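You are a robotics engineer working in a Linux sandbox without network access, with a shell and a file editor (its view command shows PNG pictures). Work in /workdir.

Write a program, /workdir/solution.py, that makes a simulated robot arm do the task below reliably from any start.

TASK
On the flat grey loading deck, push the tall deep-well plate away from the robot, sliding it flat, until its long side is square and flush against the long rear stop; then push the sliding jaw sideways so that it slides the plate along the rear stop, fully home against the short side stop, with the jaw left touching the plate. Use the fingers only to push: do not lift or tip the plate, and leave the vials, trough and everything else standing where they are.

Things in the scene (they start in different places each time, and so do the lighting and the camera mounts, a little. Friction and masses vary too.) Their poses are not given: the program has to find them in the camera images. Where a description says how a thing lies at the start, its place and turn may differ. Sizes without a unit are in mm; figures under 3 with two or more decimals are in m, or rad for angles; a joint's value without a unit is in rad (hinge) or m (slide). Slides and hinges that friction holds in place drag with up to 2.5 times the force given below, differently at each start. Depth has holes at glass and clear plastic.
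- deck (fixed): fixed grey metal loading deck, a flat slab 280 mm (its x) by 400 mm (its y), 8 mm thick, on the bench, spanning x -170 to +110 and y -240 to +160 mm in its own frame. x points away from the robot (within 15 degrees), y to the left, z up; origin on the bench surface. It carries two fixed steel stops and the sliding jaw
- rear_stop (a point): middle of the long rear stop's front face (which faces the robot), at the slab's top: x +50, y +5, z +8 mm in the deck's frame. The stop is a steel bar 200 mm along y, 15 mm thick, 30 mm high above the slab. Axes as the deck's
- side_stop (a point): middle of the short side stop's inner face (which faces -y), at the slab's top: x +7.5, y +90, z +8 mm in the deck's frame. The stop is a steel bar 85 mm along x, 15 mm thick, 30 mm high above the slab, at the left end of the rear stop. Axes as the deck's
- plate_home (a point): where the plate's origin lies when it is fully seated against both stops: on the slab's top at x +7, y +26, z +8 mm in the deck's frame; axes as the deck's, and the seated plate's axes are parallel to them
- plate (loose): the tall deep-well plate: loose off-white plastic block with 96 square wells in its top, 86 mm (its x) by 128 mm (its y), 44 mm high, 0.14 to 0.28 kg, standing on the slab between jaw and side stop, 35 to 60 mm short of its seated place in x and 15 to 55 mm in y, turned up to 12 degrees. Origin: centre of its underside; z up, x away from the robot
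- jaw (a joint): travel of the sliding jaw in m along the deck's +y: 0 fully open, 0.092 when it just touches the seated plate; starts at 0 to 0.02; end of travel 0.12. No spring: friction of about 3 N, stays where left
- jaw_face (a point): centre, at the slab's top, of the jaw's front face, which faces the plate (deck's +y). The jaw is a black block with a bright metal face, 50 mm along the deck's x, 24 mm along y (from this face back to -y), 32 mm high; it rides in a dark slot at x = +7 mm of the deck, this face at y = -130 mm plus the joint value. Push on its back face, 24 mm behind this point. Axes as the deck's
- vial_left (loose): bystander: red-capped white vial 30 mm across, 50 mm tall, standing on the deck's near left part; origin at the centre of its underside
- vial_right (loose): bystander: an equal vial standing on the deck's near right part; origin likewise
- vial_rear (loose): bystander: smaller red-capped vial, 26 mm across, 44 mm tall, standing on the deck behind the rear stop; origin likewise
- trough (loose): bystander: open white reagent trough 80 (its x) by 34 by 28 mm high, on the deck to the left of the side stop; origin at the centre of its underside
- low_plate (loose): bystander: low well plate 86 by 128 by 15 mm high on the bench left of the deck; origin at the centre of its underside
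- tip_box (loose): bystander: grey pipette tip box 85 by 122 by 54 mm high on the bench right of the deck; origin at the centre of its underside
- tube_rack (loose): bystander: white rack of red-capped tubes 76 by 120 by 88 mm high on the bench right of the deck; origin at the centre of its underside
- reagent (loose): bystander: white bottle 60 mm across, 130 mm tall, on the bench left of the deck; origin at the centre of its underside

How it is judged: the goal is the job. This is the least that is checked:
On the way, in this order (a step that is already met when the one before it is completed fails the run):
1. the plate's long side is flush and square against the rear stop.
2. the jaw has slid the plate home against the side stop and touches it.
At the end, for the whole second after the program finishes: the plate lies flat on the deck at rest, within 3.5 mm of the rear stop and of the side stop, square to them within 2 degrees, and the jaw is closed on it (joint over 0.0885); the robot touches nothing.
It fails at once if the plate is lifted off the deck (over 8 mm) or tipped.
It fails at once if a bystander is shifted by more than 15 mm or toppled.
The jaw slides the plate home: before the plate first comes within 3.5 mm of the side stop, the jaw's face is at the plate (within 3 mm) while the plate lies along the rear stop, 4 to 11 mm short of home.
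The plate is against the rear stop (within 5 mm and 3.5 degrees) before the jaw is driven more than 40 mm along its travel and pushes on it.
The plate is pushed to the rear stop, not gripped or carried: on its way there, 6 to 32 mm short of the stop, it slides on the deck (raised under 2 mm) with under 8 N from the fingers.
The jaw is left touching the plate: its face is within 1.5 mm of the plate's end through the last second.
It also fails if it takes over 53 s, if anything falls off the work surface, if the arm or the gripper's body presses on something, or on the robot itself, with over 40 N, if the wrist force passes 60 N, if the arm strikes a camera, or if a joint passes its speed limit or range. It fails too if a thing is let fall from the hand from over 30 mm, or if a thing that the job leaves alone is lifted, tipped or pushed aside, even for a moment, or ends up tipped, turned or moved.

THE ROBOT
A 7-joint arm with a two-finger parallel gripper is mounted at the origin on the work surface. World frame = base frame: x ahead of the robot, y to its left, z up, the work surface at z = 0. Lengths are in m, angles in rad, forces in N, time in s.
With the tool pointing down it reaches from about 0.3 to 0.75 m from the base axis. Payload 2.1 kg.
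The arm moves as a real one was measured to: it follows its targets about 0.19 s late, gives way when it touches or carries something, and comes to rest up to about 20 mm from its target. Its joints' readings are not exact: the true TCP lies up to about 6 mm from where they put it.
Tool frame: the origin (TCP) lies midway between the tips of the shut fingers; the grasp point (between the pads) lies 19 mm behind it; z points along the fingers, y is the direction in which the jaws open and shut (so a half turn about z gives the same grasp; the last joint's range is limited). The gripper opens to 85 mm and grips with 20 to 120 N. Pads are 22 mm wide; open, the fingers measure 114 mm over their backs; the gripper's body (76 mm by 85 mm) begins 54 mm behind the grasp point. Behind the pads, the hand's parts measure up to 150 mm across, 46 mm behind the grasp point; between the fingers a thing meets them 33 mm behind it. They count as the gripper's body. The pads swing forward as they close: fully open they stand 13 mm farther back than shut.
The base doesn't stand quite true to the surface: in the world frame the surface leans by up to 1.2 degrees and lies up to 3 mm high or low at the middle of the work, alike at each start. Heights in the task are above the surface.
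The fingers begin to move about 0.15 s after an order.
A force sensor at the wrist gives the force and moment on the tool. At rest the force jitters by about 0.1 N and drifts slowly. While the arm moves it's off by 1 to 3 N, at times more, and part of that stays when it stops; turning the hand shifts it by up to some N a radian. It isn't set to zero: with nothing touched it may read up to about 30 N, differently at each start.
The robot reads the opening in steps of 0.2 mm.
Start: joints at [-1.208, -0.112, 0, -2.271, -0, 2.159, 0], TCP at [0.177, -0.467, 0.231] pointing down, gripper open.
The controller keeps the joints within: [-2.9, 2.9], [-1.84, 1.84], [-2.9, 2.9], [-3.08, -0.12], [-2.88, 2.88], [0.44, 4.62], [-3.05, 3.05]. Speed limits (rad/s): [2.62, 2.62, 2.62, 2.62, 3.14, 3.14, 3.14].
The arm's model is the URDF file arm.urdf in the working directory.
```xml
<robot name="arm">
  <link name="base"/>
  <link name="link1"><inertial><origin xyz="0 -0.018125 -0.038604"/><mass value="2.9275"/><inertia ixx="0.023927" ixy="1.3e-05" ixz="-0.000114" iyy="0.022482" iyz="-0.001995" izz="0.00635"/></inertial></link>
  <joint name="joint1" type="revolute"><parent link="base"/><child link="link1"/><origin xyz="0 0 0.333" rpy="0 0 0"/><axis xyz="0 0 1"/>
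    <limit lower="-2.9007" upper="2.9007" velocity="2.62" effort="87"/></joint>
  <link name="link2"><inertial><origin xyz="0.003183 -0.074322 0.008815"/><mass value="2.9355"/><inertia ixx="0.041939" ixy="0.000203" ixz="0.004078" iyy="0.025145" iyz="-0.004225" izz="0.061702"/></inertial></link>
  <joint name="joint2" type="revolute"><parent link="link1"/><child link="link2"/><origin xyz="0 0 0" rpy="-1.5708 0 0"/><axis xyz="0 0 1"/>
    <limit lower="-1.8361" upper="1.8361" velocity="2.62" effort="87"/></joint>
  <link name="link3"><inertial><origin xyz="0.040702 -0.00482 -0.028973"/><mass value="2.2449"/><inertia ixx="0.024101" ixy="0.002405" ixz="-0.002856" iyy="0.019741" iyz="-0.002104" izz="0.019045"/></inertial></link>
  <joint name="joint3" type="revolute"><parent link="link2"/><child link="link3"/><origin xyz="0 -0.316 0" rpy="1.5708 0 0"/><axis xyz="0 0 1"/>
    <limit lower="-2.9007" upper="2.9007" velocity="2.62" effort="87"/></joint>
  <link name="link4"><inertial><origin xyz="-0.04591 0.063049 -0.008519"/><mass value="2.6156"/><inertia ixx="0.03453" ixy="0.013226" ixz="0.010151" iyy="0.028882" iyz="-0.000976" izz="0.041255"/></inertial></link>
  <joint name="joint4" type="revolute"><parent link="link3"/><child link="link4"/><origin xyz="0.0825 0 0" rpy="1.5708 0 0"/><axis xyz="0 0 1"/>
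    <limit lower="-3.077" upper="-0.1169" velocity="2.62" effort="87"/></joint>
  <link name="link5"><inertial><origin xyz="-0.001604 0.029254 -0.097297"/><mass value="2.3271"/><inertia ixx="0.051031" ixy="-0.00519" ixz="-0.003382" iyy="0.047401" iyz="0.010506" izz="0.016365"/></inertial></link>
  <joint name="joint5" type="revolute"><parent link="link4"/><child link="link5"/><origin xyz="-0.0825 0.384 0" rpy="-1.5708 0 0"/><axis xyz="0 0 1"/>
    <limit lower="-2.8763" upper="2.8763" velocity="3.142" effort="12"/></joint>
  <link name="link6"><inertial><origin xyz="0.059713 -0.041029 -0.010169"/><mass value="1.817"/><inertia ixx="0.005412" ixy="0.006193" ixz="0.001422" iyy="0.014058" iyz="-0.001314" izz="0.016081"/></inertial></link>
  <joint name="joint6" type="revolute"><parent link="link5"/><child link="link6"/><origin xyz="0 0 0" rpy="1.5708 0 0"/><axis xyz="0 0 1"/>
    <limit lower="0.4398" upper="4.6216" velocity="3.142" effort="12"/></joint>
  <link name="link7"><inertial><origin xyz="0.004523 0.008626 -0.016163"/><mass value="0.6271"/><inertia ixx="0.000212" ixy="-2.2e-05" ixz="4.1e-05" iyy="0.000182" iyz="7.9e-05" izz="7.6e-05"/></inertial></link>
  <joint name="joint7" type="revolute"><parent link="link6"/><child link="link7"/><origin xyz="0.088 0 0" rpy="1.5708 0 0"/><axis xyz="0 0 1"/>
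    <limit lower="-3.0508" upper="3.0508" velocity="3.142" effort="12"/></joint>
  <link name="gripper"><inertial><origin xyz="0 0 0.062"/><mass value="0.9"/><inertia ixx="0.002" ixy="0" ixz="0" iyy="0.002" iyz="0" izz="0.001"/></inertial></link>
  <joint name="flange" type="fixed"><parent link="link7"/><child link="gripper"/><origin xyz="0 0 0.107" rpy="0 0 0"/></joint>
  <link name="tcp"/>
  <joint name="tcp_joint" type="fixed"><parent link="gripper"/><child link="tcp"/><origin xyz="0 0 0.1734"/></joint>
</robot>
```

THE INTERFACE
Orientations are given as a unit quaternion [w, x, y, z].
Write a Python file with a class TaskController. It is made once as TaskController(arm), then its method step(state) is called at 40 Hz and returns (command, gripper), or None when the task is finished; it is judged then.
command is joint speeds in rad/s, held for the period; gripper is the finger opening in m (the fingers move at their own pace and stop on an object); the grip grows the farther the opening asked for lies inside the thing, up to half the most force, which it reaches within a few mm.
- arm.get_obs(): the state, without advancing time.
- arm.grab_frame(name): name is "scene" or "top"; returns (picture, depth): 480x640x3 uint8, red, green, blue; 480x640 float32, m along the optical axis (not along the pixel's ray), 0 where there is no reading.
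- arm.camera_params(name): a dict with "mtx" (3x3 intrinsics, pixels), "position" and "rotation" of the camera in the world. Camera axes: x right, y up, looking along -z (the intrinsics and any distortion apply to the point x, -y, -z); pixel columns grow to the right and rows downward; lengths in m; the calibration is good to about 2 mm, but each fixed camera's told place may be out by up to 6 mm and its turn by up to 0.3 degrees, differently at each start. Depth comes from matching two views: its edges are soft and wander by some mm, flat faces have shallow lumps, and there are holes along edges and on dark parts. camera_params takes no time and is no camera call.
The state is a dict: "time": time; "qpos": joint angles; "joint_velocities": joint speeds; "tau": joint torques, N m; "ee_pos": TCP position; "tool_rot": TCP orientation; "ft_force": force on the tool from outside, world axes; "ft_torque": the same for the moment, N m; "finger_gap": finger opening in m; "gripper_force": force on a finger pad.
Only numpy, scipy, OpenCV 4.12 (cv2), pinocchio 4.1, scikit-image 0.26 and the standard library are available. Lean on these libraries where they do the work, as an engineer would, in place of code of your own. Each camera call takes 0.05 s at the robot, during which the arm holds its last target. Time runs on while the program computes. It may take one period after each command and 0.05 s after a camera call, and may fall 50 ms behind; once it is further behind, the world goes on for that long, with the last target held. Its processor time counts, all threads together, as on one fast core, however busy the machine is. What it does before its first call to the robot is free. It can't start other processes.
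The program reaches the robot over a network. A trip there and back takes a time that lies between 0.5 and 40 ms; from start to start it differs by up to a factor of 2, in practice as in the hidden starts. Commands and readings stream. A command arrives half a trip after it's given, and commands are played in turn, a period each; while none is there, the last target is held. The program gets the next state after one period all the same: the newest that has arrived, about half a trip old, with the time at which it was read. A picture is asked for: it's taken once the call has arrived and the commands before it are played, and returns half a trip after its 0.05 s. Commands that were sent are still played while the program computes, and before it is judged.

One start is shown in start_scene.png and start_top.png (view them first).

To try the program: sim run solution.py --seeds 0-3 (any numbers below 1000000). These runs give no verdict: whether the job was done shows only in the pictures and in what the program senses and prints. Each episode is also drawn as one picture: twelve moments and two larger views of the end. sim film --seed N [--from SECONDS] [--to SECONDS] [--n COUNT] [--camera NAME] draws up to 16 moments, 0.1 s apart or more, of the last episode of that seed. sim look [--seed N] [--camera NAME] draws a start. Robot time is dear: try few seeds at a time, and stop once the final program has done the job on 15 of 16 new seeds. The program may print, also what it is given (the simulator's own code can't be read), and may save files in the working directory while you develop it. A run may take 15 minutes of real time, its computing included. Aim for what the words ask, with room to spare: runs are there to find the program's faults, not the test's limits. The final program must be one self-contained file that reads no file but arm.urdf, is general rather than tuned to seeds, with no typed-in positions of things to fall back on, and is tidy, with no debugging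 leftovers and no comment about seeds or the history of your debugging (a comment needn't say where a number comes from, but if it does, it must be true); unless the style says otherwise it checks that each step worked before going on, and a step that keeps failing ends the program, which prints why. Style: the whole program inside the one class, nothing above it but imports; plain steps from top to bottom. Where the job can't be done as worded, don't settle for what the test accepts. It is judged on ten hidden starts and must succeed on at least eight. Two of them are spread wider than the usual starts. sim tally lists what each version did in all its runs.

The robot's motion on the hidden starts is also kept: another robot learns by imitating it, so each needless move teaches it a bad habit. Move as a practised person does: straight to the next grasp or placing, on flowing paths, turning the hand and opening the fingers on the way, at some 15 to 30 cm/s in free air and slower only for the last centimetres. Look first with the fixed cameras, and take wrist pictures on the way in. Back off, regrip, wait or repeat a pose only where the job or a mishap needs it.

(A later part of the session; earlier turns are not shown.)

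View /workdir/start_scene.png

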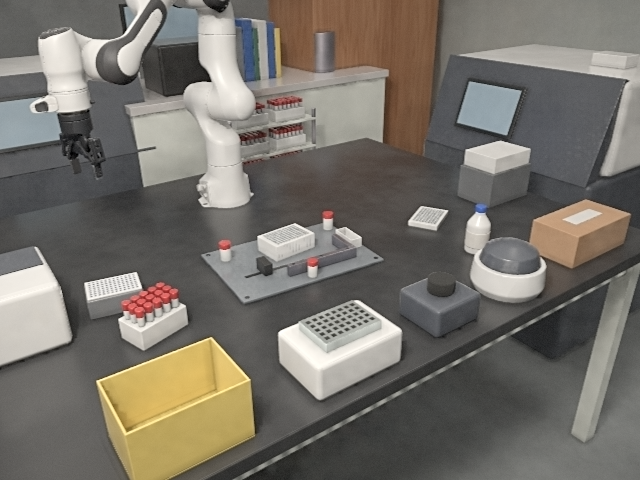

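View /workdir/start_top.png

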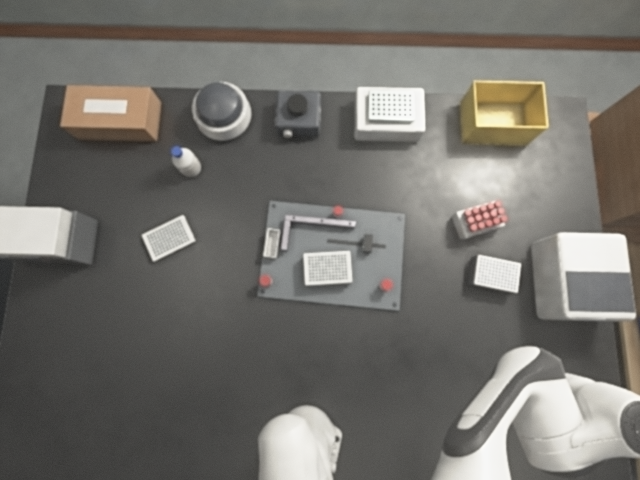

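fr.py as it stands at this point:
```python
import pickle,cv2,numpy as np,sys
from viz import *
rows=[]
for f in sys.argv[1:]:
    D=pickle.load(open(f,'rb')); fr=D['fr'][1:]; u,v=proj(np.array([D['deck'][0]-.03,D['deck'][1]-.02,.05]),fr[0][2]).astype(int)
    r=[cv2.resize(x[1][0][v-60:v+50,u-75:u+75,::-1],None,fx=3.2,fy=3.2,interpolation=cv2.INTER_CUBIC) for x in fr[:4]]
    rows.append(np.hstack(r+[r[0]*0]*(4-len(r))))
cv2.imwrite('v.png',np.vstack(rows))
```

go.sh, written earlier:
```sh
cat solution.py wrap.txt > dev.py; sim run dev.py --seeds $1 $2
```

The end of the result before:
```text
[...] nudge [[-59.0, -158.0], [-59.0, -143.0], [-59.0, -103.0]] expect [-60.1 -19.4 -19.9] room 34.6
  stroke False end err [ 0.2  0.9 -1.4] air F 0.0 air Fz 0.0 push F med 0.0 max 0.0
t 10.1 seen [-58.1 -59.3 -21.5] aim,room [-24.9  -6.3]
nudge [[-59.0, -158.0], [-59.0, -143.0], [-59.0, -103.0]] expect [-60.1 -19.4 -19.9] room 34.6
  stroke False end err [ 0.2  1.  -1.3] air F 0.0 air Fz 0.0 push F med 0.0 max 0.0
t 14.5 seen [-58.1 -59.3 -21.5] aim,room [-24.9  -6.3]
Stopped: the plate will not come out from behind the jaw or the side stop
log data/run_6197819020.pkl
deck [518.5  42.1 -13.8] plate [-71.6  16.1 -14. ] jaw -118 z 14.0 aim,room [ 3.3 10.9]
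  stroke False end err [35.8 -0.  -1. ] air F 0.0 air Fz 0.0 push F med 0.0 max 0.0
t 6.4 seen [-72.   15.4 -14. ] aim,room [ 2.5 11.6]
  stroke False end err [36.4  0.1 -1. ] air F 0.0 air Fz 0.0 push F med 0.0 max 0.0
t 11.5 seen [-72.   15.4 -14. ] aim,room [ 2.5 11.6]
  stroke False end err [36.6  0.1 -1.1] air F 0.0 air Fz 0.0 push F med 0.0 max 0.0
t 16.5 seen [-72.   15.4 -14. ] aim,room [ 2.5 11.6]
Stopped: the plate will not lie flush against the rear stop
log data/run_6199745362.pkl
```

```bash
cd /workdir; sh go.sh 133,130,143,169 | tee o.txt; python fr.py $(awk '/^ *log/{print $2}' o.txt)
```

View /workdir/v.png

```text
seed 133: ran (17.28 s, 0.15 s of it while the program computed)
  peaks (forces smoothed over 0.04 s; joint_speed as a share of its limit): {'wrist_N': 15.68, 'joint_speed': 0.41}
  printed:
    deck [553.5 -81.6   2.3] plate [-102.  -90.    0.] jaw -116 z 12.3 aim,room [-84.6 -10. ]
    nudge [[-72.0, -184.0], [-72.0, -168.0], [-72.0, -89.0]] expect [-126.2  -28.6   25. ] room 16.6
      stroke False end err [ 1.8 -0.7 -2.4] air F 3.1 air Fz 0.7 push F med 0.7 max 1.9
    t 6.2 seen [-130.2  -31.5   29.5] aim,room [-32.9  18.6]
      stroke True end err [-4.4 -1.  -0.1] air F 2.2 air Fz 2.2 push F med 0.9 max 7.3
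    t 9.8 seen [  6.8 -28.8   0. ] aim,room [-28.8  23.2]
      stroke True end err [  2.1 -12.3  -2.7] air F 2.8 air Fz 1.3 push F med 4.9 max 14.4
    t 15.8 seen [ 6.  27.   0.5] aim,room [26.6 -5.3]
    Done: the plate is home and the jaw is closed on it.
    log data/run_6232766619.pkl
seed 130: ran (17.2 s, 0.14 s of it while the program computed)
  peaks (forces smoothed over 0.04 s; joint_speed as a share of its limit): {'wrist_N': 15.7, 'joint_speed': 0.29}
  printed:
    deck [557.8 -42.   -2.3] plate [-99.9  24.8  17. ] jaw -118 z 8.5 aim,room [-19.3   3.8]
    nudge [[-94.0, 124.0], [-94.0, 109.0], [-94.0, 79.0]] expect [-103.    -4.7   14.4] room 15.5
      stroke False end err [ 2.5  1.  -2.3] air F 3.5 air Fz 1.3 push F med 0.6 max 2.0
    t 6.4 seen [-101.9    0.5   14.5] aim,room [-10.3  18.3]
      stroke True end err [ 3.4 -1.6  0.8] air F 2.7 air Fz 2.5 push F med 1.0 max 7.1
    t 9.8 seen [  4.6 -11.8  -1. ] aim,room [-11.  33.]
      stroke True end err [  1.9 -16.9  -1.9] air F 3.9 air Fz 1.0 push F med 4.3 max 14.2
    t 15.8 seen [ 4.6 23.5  0. ] aim,room [23.5 -1.5]
    Done: the plate is home and the jaw is closed on it.
    log data/run_6232783770.pkl
seed 143: ran (13.43 s, 0.16 s of it while the program computed)
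  peaks (forces smoothed over 0.04 s; joint_speed as a share of its limit): {'wrist_N': 15.91, 'joint_speed': 0.32}
  printed:
    deck [664.3  28.2   4.3] plate [-50.9 -12.8 -30.5] jaw -118 z 10.2 aim,room [ 9.  15.8]
      stroke True end err [-0.   0.8 -0.2] air F 3.3 air Fz 1.1 push F med 1.0 max 6.5
    t 5.7 seen [ 6.9  2.  -1. ] aim,room [ 2.8 19.2]
      stroke True end err [  2.1 -13.9  -1.5] air F 3.9 air Fz 1.2 push F med 3.4 max 14.3
    t 12.0 seen [ 6.  27.1  0.5] aim,room [26.8 -5.4]
    Done: the plate is home and the jaw is closed on it.
    log data/run_6227731277.pkl
seed 169: ran (16.64 s, 0.12 s of it while the program computed)
  peaks (forces smoothed over 0.04 s; joint_speed as a share of its limit): {'wrist_N': 16.74, 'joint_speed': 0.26}
  printed:
    deck [538.7 115.4   6.3] plate [-78.1 -69.8 -20.5] jaw -118 z 9.9 aim,room [-30.  -3.]
    nudge [[-78.0, -169.0], [-78.0, -154.0], [-78.0, -114.0]] expect [-80.6 -30.1 -18.4] room 27.6
      stroke False end err [ 2.4 -0.4 -2. ] air F 3.8 air Fz 1.0 push F med 0.9 max 2.2
    t 6.1 seen [-79.2 -26.5 -18. ] aim,room [-13.2  24.5]
      stroke True end err [1.4 0.5 0.8] air F 2.3 air Fz 1.6 push F med 0.8 max 7.2
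    t 9.1 seen [  6.2 -12.3  -1. ] aim,room [-11.6  33.6]
      stroke True end err [  2.  -13.9  -1.8] air F 3.5 air Fz 0.2 push F med 4.1 max 15.0
    t 15.2 seen [ 6.2 27.3  0. ] aim,room [27.3 -5.3]
    Done: the plate is home and the jaw is closed on it.
    log data/run_6229571455.pkl
seed 130 drawn, picture: /workdir/pics/film_21_130.png
seed 133 drawn, picture: /workdir/pics/film_21_133.png
seed 143 drawn, picture: /workdir/pics/film_21_143.png
seed 169 drawn, picture: /workdir/pics/film_21_169.png
4 run
```

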